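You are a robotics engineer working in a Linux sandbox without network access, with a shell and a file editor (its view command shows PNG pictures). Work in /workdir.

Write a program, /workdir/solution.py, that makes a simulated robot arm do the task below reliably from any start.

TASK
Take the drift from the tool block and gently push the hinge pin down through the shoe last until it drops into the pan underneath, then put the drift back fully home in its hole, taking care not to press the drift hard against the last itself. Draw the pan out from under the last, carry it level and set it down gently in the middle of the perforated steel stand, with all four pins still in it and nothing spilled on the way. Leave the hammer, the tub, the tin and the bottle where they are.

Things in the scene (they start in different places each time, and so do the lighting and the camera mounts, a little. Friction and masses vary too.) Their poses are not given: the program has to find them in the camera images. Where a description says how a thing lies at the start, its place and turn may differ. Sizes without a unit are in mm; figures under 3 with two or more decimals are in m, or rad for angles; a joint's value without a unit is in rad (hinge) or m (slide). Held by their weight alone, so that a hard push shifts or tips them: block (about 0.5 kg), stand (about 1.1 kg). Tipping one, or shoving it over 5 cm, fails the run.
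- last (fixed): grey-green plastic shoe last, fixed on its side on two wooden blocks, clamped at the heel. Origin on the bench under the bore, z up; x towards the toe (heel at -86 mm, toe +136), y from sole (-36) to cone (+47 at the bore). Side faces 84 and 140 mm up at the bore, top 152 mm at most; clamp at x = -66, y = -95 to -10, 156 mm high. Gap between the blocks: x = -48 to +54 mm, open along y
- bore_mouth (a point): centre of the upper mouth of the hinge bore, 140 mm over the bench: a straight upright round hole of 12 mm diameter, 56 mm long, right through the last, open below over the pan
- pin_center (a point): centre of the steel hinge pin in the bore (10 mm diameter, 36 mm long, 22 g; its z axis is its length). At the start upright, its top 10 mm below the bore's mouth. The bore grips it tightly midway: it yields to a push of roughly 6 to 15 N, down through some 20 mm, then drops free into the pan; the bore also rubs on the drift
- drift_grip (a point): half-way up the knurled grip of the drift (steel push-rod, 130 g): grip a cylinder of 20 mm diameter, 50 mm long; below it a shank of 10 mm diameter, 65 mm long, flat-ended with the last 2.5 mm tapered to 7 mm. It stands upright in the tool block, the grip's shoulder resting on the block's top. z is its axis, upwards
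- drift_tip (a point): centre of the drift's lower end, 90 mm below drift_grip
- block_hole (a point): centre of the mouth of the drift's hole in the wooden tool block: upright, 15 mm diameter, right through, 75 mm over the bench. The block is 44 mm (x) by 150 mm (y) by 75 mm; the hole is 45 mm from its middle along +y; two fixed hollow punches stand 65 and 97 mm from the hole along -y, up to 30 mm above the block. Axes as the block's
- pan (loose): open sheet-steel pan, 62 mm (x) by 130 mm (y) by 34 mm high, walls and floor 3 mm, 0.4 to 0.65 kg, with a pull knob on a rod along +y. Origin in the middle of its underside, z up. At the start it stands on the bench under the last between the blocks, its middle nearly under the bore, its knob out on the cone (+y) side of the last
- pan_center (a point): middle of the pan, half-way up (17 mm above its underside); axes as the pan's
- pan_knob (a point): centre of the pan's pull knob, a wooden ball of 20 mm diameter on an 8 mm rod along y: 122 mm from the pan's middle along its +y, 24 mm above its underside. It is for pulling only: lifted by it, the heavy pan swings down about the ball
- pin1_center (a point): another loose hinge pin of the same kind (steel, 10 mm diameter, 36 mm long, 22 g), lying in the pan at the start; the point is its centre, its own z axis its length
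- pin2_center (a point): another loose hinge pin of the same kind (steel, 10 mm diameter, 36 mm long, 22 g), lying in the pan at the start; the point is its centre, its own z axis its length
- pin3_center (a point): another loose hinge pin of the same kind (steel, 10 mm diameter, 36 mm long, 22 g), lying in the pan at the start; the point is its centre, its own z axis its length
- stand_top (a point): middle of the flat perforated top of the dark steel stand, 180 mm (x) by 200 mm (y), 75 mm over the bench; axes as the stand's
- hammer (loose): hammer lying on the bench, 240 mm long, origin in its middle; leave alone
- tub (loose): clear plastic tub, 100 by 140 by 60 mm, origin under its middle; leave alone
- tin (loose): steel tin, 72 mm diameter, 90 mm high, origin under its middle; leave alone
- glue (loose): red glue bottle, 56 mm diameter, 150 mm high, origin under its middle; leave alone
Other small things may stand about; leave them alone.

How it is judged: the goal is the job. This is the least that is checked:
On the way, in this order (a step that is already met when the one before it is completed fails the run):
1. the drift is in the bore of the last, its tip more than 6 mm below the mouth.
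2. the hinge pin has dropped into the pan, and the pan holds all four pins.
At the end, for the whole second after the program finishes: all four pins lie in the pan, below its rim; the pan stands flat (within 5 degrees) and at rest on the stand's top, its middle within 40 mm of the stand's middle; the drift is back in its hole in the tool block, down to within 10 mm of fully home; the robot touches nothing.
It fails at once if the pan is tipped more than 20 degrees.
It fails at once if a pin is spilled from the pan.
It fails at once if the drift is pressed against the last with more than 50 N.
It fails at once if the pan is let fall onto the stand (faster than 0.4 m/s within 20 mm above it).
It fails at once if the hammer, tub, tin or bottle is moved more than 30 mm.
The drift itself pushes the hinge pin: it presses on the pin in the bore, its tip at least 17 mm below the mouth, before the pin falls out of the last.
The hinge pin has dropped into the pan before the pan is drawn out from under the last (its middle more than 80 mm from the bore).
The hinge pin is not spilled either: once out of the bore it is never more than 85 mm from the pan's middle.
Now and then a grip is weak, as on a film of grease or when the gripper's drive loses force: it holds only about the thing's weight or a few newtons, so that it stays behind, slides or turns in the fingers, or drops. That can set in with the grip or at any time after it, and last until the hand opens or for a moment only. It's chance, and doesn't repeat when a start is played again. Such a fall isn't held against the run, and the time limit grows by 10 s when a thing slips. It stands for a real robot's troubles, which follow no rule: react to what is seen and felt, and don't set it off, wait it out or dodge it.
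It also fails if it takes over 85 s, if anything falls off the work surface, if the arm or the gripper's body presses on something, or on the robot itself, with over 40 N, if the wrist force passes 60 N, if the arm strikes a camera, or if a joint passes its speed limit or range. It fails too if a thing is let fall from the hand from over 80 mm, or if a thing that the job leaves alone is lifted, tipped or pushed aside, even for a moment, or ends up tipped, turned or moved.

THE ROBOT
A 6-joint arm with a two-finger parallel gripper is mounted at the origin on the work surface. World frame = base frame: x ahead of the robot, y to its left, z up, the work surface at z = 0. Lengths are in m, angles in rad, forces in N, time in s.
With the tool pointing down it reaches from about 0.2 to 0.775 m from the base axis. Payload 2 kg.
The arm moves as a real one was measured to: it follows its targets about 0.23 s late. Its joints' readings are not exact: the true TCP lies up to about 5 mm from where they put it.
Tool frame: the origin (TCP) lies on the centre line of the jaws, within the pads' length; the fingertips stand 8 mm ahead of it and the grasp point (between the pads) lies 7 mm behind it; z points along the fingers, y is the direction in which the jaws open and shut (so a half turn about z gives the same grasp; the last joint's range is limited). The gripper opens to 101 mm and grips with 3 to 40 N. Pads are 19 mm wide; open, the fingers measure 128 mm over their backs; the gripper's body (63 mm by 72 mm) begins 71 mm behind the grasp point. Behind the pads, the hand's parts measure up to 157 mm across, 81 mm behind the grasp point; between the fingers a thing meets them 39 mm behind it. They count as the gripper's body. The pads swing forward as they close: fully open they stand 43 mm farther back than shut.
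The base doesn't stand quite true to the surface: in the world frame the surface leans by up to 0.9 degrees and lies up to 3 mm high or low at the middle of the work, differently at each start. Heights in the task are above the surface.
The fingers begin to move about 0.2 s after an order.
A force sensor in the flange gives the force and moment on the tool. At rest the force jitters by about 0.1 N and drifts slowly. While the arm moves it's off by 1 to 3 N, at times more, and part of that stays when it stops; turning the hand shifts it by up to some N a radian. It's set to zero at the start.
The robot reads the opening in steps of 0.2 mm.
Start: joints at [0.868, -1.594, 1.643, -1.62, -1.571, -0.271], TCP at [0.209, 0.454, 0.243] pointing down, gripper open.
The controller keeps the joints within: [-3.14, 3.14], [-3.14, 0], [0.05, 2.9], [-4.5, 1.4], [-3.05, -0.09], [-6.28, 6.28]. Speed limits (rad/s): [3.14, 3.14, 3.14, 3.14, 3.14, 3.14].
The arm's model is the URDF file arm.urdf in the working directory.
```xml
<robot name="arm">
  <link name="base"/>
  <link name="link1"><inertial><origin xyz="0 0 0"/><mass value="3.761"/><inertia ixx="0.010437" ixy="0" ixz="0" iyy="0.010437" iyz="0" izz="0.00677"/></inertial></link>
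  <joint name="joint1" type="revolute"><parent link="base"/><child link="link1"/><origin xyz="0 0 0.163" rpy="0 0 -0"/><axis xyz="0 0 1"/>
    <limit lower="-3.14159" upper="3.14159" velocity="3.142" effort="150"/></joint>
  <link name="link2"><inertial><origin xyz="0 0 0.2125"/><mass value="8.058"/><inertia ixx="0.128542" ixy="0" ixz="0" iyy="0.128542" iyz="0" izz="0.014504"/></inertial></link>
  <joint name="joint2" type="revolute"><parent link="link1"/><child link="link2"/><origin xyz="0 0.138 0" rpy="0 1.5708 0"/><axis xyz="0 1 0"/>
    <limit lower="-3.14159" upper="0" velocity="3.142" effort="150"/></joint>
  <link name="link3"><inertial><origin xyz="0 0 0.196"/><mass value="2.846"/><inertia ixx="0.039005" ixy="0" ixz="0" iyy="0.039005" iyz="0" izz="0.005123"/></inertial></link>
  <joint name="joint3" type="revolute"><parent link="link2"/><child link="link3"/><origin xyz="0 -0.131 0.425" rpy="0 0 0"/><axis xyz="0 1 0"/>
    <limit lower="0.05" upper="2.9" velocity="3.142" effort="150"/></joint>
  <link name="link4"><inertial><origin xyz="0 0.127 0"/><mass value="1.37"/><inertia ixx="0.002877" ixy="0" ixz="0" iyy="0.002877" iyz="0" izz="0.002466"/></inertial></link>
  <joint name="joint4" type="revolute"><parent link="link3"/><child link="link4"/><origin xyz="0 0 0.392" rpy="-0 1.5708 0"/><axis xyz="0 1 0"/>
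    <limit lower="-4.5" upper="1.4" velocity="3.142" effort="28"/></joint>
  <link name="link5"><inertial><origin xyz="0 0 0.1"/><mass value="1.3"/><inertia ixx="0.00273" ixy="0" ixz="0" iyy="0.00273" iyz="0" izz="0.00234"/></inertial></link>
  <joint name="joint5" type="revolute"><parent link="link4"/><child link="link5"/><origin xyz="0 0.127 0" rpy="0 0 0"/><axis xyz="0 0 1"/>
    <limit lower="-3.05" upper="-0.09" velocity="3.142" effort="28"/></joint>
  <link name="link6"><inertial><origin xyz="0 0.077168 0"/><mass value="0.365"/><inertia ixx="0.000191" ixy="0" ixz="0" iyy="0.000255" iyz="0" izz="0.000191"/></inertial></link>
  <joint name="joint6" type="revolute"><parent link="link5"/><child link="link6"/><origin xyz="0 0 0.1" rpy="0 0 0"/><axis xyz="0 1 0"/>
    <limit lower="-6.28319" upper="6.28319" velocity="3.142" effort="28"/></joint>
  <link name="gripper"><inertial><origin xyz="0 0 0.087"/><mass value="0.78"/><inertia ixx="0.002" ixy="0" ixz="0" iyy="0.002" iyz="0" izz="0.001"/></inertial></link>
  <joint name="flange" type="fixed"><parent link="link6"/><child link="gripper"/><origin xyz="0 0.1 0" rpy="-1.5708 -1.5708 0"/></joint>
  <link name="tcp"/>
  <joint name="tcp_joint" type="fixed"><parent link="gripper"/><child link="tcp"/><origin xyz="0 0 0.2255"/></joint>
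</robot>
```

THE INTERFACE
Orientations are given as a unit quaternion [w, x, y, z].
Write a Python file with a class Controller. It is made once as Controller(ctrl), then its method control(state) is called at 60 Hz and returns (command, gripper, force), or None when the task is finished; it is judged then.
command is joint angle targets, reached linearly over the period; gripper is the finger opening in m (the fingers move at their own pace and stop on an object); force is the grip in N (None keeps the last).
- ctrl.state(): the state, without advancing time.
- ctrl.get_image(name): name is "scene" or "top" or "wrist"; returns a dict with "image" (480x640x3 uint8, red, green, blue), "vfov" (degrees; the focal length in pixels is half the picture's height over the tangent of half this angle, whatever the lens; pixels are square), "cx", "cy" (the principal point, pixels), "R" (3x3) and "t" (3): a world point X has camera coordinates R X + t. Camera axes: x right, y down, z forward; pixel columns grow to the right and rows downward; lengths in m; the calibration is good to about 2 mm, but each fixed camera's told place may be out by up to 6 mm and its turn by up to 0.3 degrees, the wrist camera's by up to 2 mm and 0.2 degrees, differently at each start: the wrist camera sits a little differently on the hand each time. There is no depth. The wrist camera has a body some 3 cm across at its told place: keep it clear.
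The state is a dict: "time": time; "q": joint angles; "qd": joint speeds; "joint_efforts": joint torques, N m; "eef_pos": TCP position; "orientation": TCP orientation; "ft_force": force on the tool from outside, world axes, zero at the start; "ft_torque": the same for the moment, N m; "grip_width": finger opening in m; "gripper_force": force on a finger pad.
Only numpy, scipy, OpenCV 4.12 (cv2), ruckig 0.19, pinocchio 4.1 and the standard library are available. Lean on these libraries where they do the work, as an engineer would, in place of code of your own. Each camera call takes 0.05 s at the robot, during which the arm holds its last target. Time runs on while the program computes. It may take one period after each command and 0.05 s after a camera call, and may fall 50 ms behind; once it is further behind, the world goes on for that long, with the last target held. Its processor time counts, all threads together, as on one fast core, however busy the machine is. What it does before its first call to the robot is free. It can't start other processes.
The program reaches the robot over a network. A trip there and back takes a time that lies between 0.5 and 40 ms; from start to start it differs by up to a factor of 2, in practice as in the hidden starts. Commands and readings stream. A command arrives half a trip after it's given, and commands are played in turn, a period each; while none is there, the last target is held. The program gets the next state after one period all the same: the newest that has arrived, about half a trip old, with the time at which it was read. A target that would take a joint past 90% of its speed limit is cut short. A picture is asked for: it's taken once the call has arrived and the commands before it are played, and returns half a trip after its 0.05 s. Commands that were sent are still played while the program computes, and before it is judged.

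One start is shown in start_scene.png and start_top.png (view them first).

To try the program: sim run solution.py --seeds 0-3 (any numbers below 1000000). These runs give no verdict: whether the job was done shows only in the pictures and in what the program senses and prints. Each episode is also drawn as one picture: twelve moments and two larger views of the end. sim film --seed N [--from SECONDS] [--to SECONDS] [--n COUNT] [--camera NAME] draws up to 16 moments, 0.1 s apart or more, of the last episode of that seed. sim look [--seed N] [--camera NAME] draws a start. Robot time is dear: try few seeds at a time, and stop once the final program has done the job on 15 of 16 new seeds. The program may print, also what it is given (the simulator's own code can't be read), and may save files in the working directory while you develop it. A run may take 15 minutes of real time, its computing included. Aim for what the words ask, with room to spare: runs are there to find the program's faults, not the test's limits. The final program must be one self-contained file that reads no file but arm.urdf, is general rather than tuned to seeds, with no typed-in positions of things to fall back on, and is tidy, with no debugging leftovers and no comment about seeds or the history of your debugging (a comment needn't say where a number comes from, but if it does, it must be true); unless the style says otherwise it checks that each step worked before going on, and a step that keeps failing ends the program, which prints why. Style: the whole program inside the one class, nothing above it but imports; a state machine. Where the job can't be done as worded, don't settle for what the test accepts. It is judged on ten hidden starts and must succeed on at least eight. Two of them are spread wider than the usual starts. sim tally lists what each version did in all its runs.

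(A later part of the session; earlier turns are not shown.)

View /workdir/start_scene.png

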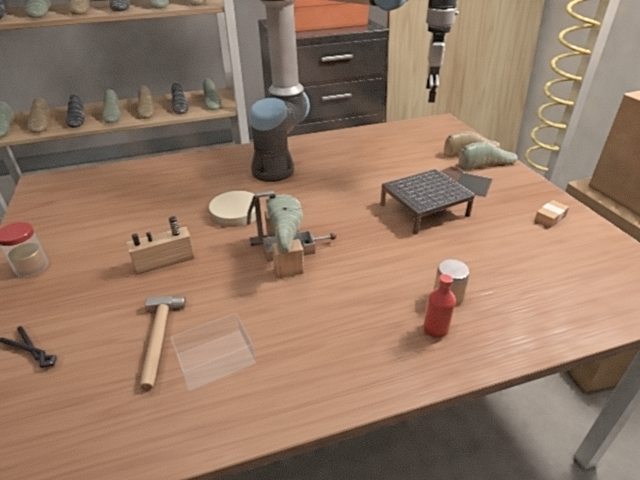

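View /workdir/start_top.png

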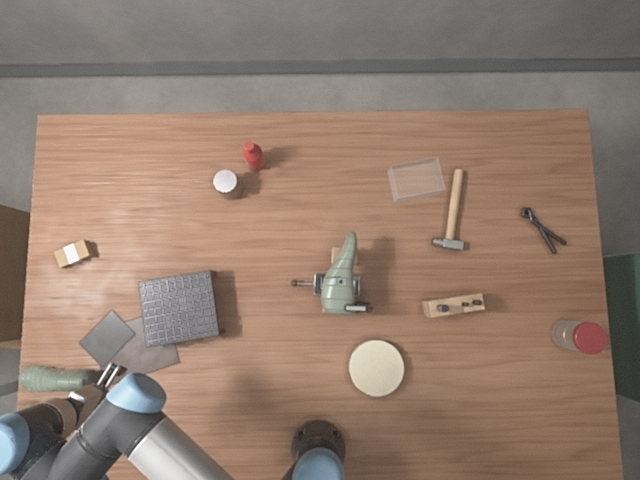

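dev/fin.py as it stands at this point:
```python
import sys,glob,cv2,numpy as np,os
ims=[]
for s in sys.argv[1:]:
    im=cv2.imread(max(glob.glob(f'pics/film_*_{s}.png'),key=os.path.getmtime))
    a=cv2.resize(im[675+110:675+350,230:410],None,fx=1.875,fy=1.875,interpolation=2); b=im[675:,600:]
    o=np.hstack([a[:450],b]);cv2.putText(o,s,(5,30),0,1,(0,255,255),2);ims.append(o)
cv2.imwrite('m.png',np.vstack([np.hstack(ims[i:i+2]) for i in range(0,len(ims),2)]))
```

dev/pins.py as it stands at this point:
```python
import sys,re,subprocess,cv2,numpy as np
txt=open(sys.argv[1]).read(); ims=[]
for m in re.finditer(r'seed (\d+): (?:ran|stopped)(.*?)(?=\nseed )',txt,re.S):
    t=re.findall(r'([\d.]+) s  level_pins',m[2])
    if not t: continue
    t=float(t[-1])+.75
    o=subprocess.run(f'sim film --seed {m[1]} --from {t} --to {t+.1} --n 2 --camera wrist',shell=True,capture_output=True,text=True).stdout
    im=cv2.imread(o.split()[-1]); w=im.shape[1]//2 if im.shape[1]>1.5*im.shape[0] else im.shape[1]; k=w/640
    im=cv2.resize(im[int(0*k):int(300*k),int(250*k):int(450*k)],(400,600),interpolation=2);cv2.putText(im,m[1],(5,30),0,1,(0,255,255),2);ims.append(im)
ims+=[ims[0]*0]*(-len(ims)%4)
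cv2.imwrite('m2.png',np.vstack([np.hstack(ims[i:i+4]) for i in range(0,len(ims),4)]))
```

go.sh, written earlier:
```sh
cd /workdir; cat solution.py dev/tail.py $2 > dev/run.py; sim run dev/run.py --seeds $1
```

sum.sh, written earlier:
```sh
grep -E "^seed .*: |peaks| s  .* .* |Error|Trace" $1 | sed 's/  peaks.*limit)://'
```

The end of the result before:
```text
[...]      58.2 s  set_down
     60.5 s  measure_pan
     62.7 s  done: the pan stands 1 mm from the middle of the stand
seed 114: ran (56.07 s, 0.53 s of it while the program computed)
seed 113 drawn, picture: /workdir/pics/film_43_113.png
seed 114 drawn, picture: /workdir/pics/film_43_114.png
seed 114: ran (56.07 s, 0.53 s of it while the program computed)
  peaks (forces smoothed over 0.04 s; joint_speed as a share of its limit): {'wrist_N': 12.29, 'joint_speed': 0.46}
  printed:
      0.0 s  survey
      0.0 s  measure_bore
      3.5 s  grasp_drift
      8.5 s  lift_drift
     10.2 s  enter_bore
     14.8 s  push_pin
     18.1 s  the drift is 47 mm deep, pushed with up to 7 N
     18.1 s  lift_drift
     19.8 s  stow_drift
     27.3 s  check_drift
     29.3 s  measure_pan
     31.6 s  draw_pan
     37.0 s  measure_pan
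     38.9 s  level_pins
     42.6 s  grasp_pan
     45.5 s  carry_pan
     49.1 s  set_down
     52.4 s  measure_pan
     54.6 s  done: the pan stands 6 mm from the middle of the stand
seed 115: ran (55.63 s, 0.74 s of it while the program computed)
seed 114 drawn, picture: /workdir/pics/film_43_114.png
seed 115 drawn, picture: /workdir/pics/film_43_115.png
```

```bash
cd /workdir; sim film --seed 114 --from 44.5 --to 53.5 --n 16 --camera wrist
```

```bash
cd /workdir; sim run solution.py --seeds 116-121 > v4.txt; bash dev/sum.sh v4.txt; python3 dev/fin.py 116 117 118 119 120 121; python3 dev/pins.py v4.txt
```

```text
picture: /workdir/pics/part_18_114.png
```

```text
seed 116: ran (56.63 s, 0.83 s of it while the program computed)
 {'wrist_N': 11.51, 'joint_speed': 0.41}
     17.9 s  the drift is 47 mm deep, pushed with up to 8 N
     55.2 s  done: the pan stands 1 mm from the middle of the stand
seed 117: ran (55.82 s, 1.02 s of it while the program computed)
 {'wrist_N': 10.44, 'joint_speed': 0.41}
     18.6 s  the drift is 48 mm deep, pushed with up to 6 N
     54.4 s  done: the pan stands 0 mm from the middle of the stand
seed 118: ran (54.82 s, 0.95 s of it while the program computed)
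 {'wrist_N': 7.81, 'joint_speed': 0.45}
     18.1 s  the drift is 48 mm deep, pushed with up to 6 N
     53.3 s  done: the pan stands 0 mm from the middle of the stand
seed 119: ran (54.13 s, 0.92 s of it while the program computed)
 {'wrist_N': 10.44, 'joint_speed': 0.41}
     18.0 s  the drift is 48 mm deep, pushed with up to 7 N
     52.7 s  done: the pan stands 0 mm from the middle of the stand
seed 120: ran (62.59 s, 0.73 s of it while the program computed)
 {'wrist_N': 20.46, 'joint_speed': 0.45}
     17.9 s  the drift is 48 mm deep, pushed with up to 6 N
     46.3 s  the pan did not come up firmly
     61.2 s  done: the pan stands 0 mm from the middle of the stand
seed 121: ran (69.43 s, 0.63 s of it while the program computed)
 {'wrist_N': 11.12, 'joint_speed': 0.46}
      9.9 s  the drift has dropped
     18.6 s  the drift did not come up firmly
     32.9 s  the drift is 48 mm deep, pushed with up to 7 N
     68.0 s  done: the pan stands 0 mm from the middle of the stand
seed 116 drawn, picture: /workdir/pics/film_49_116.png
seed 117 drawn, picture: /workdir/pics/film_49_117.png
seed 118 drawn, picture: /workdir/pics/film_49_118.png
seed 119 drawn, picture: /workdir/pics/film_49_119.png
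seed 120 drawn, picture: /workdir/pics/film_49_120.png
seed 121 drawn, picture: /workdir/pics/film_49_121.png
```

View /workdir/pics/part_18_114.png

View /workdir/m.png

View /workdir/m2.png

```bash
cd /workdir; sed -n '/seed 120: /,/seed 116 drawn/p' v4.txt
```

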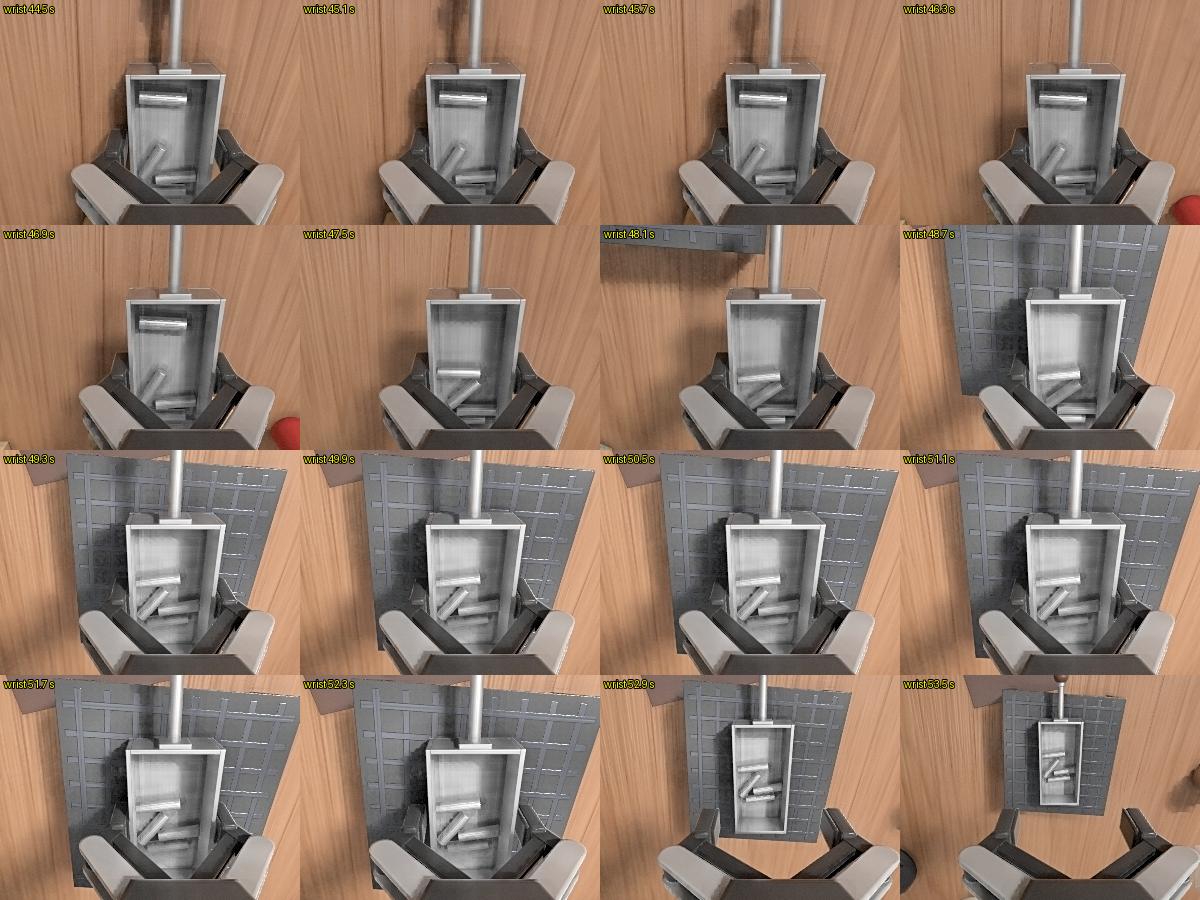

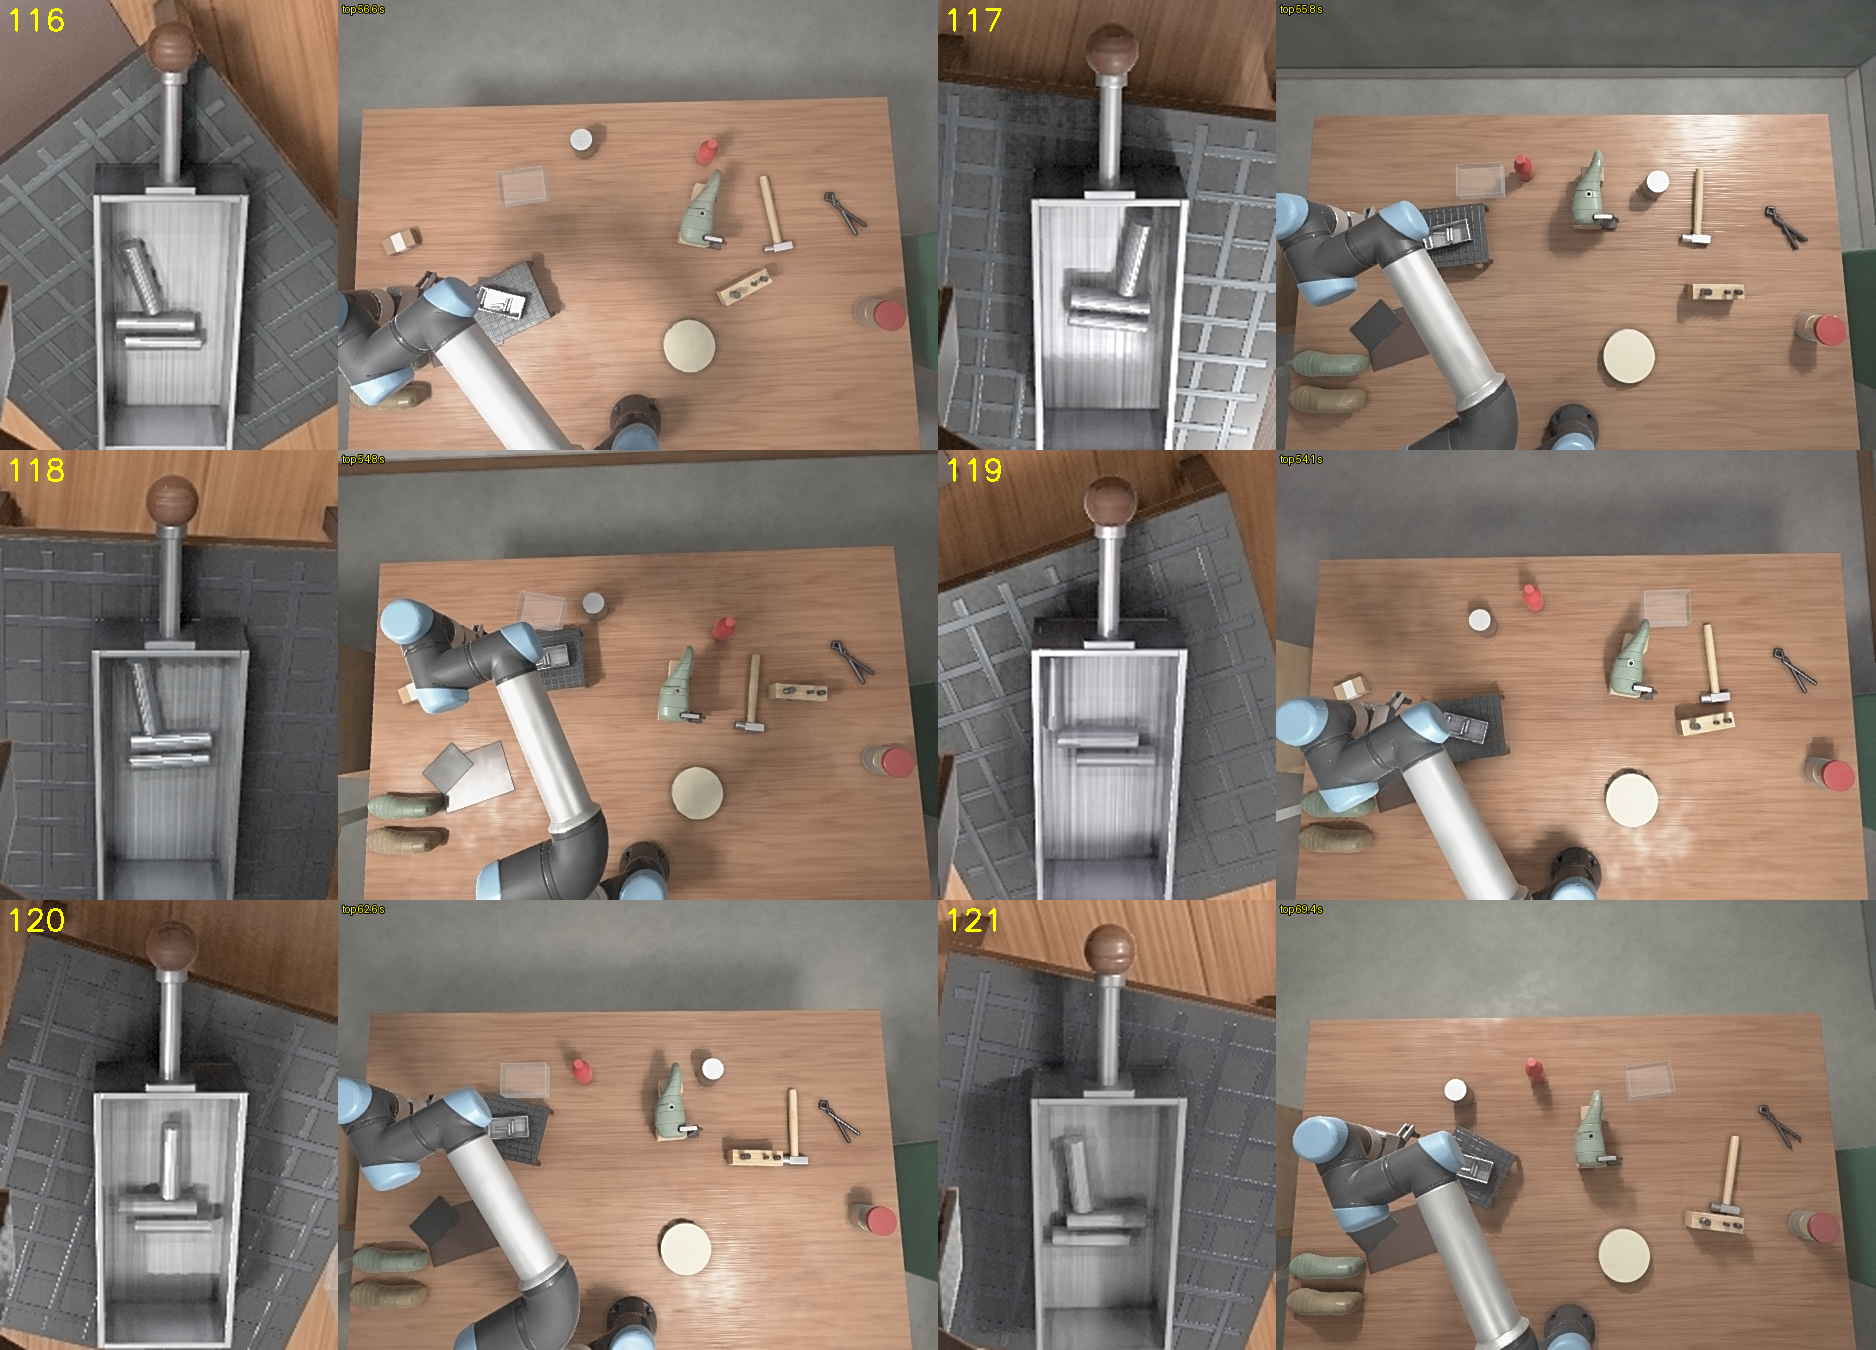

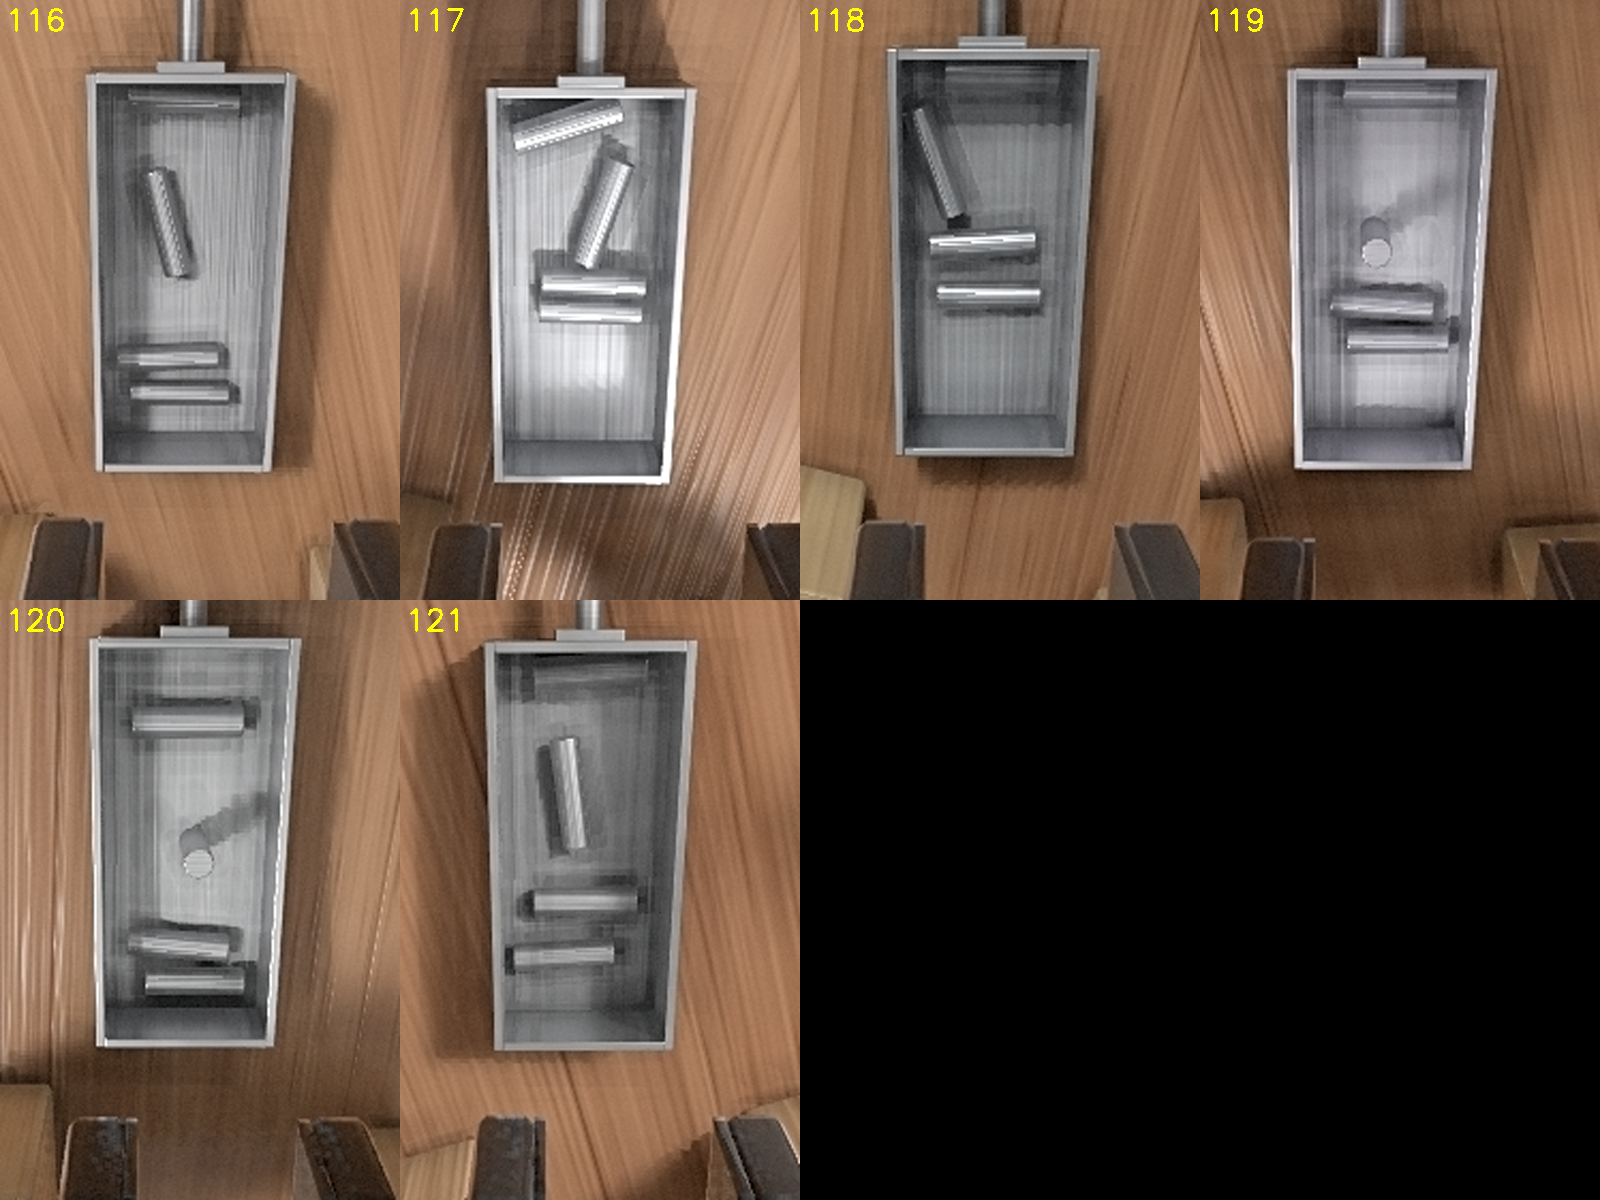

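```text
seed 120: ran (62.59 s, 0.73 s of it while the program computed)
  peaks (forces smoothed over 0.04 s; joint_speed as a share of its limit): {'wrist_N': 20.46, 'joint_speed': 0.45}
  printed:
      0.0 s  survey
      0.0 s  measure_bore
      3.5 s  grasp_drift
      8.3 s  lift_drift
     10.0 s  enter_bore
     14.6 s  push_pin
     17.9 s  the drift is 48 mm deep, pushed with up to 6 N
     17.9 s  lift_drift
     19.6 s  stow_drift
     27.0 s  check_drift
     29.0 s  measure_pan
     31.3 s  draw_pan
     36.6 s  measure_pan
     38.6 s  level_pins
     42.2 s  grasp_pan
     46.3 s  the pan did not come up firmly
     46.3 s  measure_pan
     48.5 s  grasp_pan
     52.4 s  carry_pan
     56.3 s  set_down
     58.9 s  measure_pan
     61.2 s  done: the pan stands 0 mm from the middle of the stand
seed 121: ran (69.43 s, 0.63 s of it while the program computed)
  peaks (forces smoothed over 0.04 s; joint_speed as a share of its limit): {'wrist_N': 11.12, 'joint_speed': 0.46}
  printed:
      0.0 s  survey
      0.0 s  measure_bore
      3.1 s  grasp_drift
      8.3 s  lift_drift
      9.9 s  the drift has dropped
      9.9 s  find_drift
     12.0 s  grasp_drift
     16.3 s  lift_drift
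     18.6 s  the drift did not come up firmly
     18.6 s  grasp_drift
     23.1 s  lift_drift
     24.8 s  enter_bore
     29.6 s  push_pin
     32.9 s  the drift is 48 mm deep, pushed with up to 7 N
     32.9 s  lift_drift
     34.6 s  stow_drift
     42.2 s  check_drift
     44.2 s  measure_pan
     46.8 s  draw_pan
     52.5 s  measure_pan
     54.5 s  level_pins
     58.1 s  grasp_pan
     60.9 s  carry_pan
     63.5 s  set_down
     65.8 s  measure_pan
     68.0 s  done: the pan stands 0 mm from the middle of the stand
seed 116 drawn, picture: /workdir/pics/film_49_116.png
```

```bash
cd /workdir; sim film --seed 120 --from 43.8 --to 47 --n 16 --camera wrist; sim film --seed 121 --from 8 --to 20 --n 16 --camera wrist
```

```text
picture: /workdir/pics/part_25_120.png
picture: /workdir/pics/part_26_121.png
```

View /workdir/pics/part_25_120.png

View /workdir/pics/part_26_121.png

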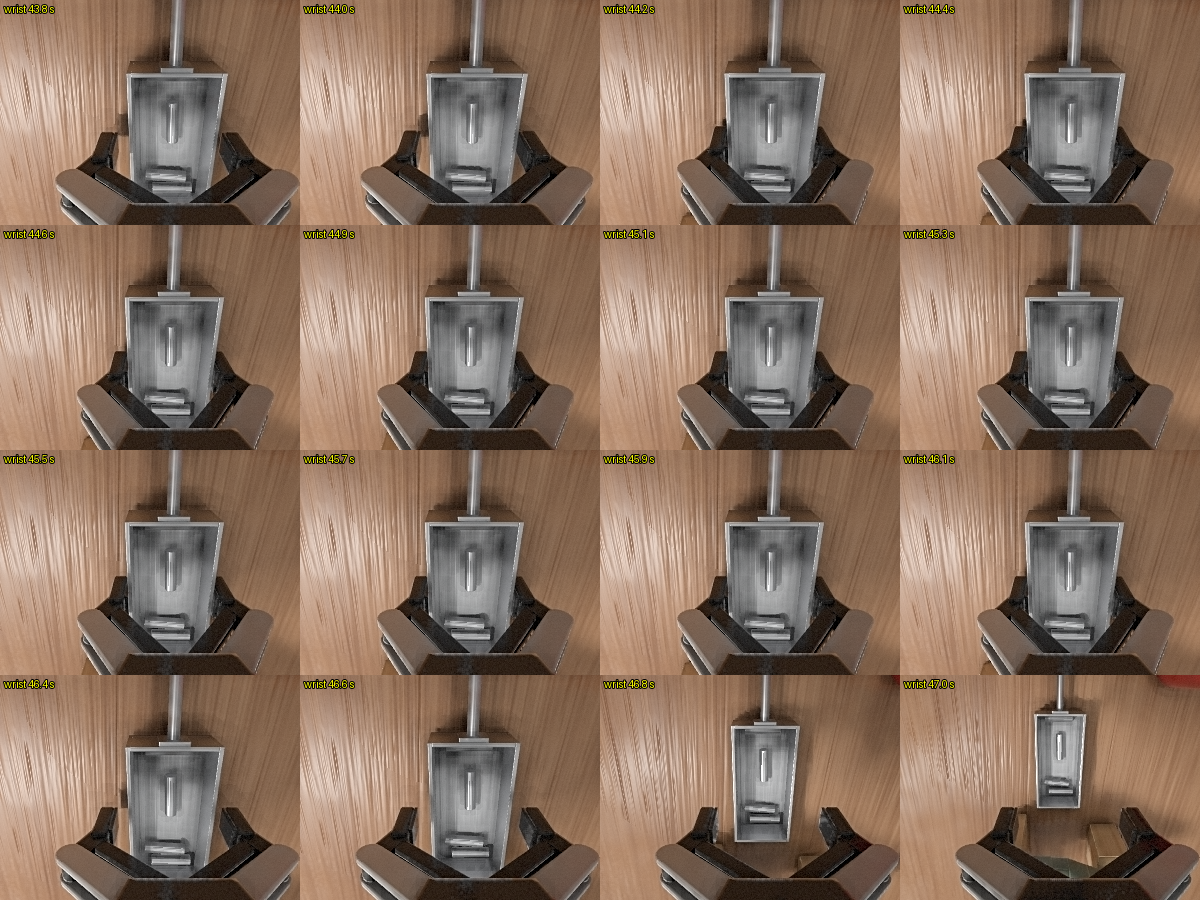

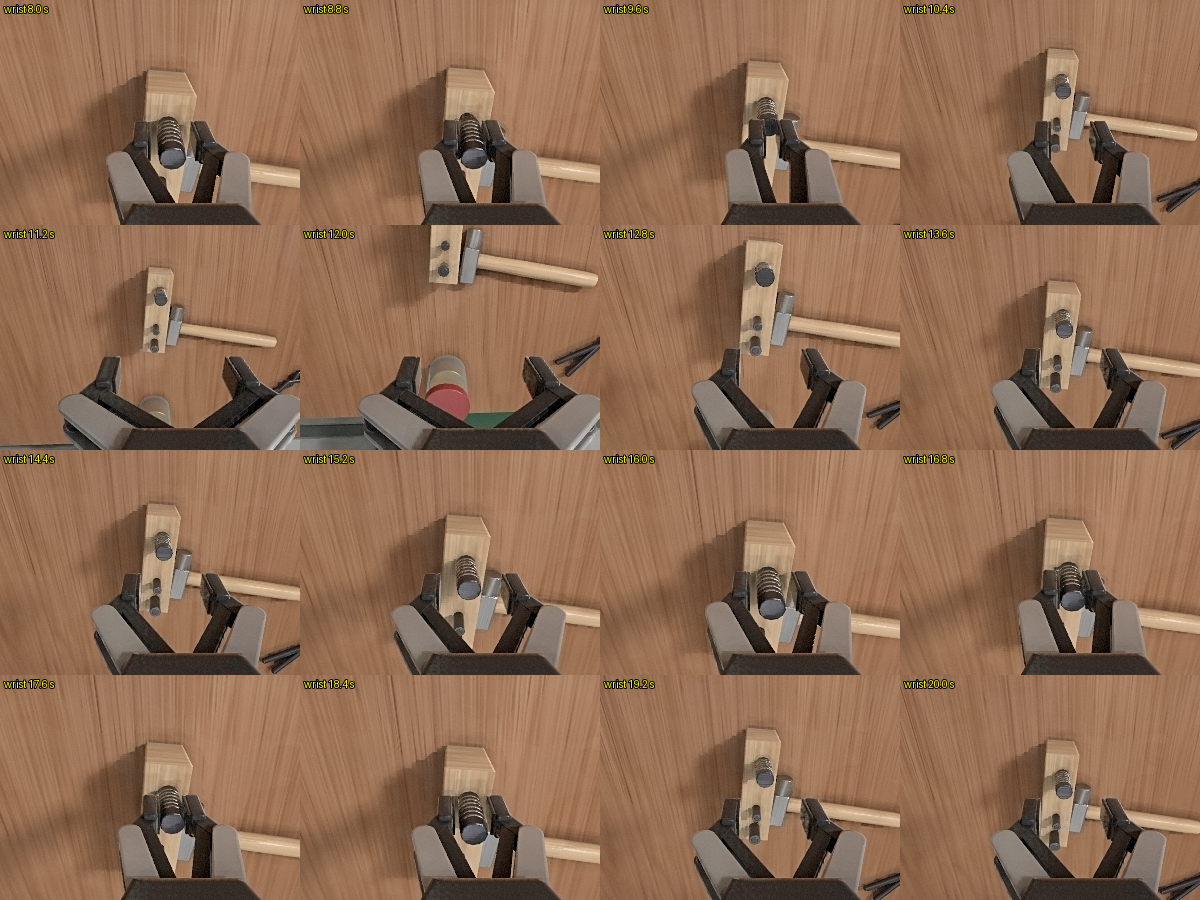

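```bash
cd /workdir; cat dev/go.sh; ls dev; cat dev/harness.py 2>/dev/null | head -80
```

```text
cd /workdir; cat solution.py dev/tail.py $2 > dev/run.py; sim run dev/run.py --seeds $1
base.py
ends.py
f_10.py
f_106.py
f_11.py
f_12.py
f_13.py
f_15.py
f_16.py
f_6.py
f_7.py
f_9.py
fault.sh
fin.py
go.sh
i.py
inj1.py
lag.py
off.py
p1.py
per.py
pins.py
probe0.py
reg.py
run.py
sheet.py
stop.py
sum.sh
t1.py
t10.py
t2.py
t3.py
t4.py
t5.py
t6.py
t7.py
t8.py
t9.py
tail.py
tc.py
u.py
v2.py
```

```bash
cd /workdir; cat dev/tail.py; cat dev/stop.py; cat dev/t8.py | head -60; ls data | head -80
```

```text

import pickle, os, time
Base=Controller
class Spy:
    def __init__(s,c,o): s.c=c;s.o=o
    def get_image(s,n):
        d=s.c.get_image(n); s.o.pics.append(dict(d,tag=s.o.tag,state=s.o.now,cam=n)); return d
class Controller(Base):
    def __init__(s,c):
        s.pics=[];s.log=[];s.tag='';s.lines=[];s.calls=[]; super().__init__(Spy(c,s)); np.set_printoptions(precision=4,suppress=True,linewidth=200)
        for k in range(999):
            s.name='data/r%03d.pkl'%k
            try: open(s.name,'x'); break
            except FileExistsError: pass
        print(s.name)
    def say(s,t):
        if ' ' not in t: s.tag=t; s.t0=s.now['time']
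        super().say(t)
        if t in('shift_drift','grasp_drift','stow_drift'): pickle.dump((s.pics,s.log),open(s.name,'wb'))
    def inject(s,r): return r
    def control(s,st):
        try: r=super().control(st)
        except Exception:
            import traceback; print(traceback.format_exc()); r=None
        if r is None or st['time']>83 and len(s.log)%60==0:
            pickle.dump((s.pics,s.log),open(s.name,'wb'))
        if r is not None:
            s.log.append(np.r_[st['time'],s.target[:3],st['eef_pos'],st['ft_force'],st['ft_torque'],st['grip_width'],st['gripper_force']]); r=s.inject(r)
        return r
    def locate(s,m,v,g,*a):
        r=super().locate(m,v,g,*a); print('     locate',m.__name__,r[0],'d',(r[0]-g)[:4],round(r[1],2)); return r
    def watch_drift(s,shank):
        r=yield from super().watch_drift(shank); print('     held',round(s.now['time'],1),shank,s.held,round(r,4)); return r
    def watch_pan(s):
        r=yield from super().watch_pan(); print('     pan held',s.held,round(r,4),s.load(12)); return r
    def press(s,z,v,l,**k):
        r=yield from super().press(z,v,l,**k)
        if not r: print('     press stop',round(s.now['time'],1),round(z,4),s.hand()[2].round(4),s.load())
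        return r
def stop(s):
    yield
Controller.find_drift=stop; Controller.lift_drift=stop
from off import *
import glob
np.set_printoptions(precision=2)
def cast(c,a,b,g=1):
    im=np.clip(g*c['image']*np.exp([a/2,0,-b/2]),0,255).astype(np.uint8); return dict(c,image=im)
casts=[(0,0),(.07,.07),(-.07,-.07),(.07,-.05),(-.07,.05),(0,0,.6)]
R=[];N=[];B=[];P=[]
for f in sorted(glob.glob('data/r*.pkl')):
    try: pics,log=pickle.load(open(f,'rb'))
    except Exception: continue
    def at(c,y,z):
        C.now=c['state'];C.target=np.zeros(5);g=C.compose(C.hand(),np.array([0,-y,-z,0,0]));g[4]=0;return g
    G=[c for c in pics if c['tag']=='grasp_drift'][:2];g=at(G[0],.02,.07)
    o=[C.locate(C.drift_top_model,[V(cast(c,*k)) for c in G],g,.02,.018,0) for k in casts];R.append([[x[1],1000*np.linalg.norm(x[0]-o[0][0])] for x in o])
    N.append([C.locate(C.drift_top_model,[V(c) for c in G],C.compose(g,np.array(d)),.02,.018,0)[1] for d in ([0,-.045,0,0,0],[.045,0,0,0,0],[-.045,0,0,0,0])])
    G=[c for c in pics if c['tag']=='measure_bore'][:2];g=at(G[0],.02,.08)
    o=[C.locate(C.bore_model,[V(cast(c,*k)) for c in G],g,.02,.018,0) for k in casts];B.append([[x[1],1000*np.linalg.norm(x[0]-o[0][0])] for x in o])
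    N[-1].append(C.locate(C.drift_top_model,[V(c) for c in G],g+.086*C.UP*0+[0,0,.03,0,0],.035,.04,0)[1])
    N[-1].append(C.locate(C.bore_model,[V(c) for c in G],g+[.04,0,0,0,0],.02,.018,0)[1])
R=np.array(R);B=np.array(B);print('drift min',R[...,0].min(0),'err',R[...,1].max(0),'\nneg',np.sort(N,0)[-3:].T,'\nbore',B[...,0].min(0),B[...,1].max(0))
T=pickle.load(open('data/tops.pkl','rb'))
for s in (3,8,14,26,27,31,47): T[s].update(R=T[1]['R'],t=T[1]['t'])
out=[]
for s,c in T.items():
    o=[[f(V(cast(c,*k))) for k in casts] for f in (C.find_last,C.find_block,C.find_stand)]
    out.append([[[x[1],1000*np.linalg.norm((x[0]-r[0][0])[:2])] for x in r] for r in o])
out=np.array(out);print(out[...,0].min(0),'\n',out[...,1].max(0),'\n',(out[...,1]>12).sum(0))
p0_0.pkl
p0_1.pkl
p1.pkl
r000.pkl
r001.pkl
r002.pkl
r003.pkl
r004.pkl
r005.pkl
r006.pkl
r007.pkl
r008.pkl
r009.pkl
r010.pkl
r011.pkl
r012.pkl
r013.pkl
r014.pkl
r015.pkl
r016.pkl
r017.pkl
r018.pkl
r019.pkl
r020.pkl
r021.pkl
r022.pkl
tops.pkl
```

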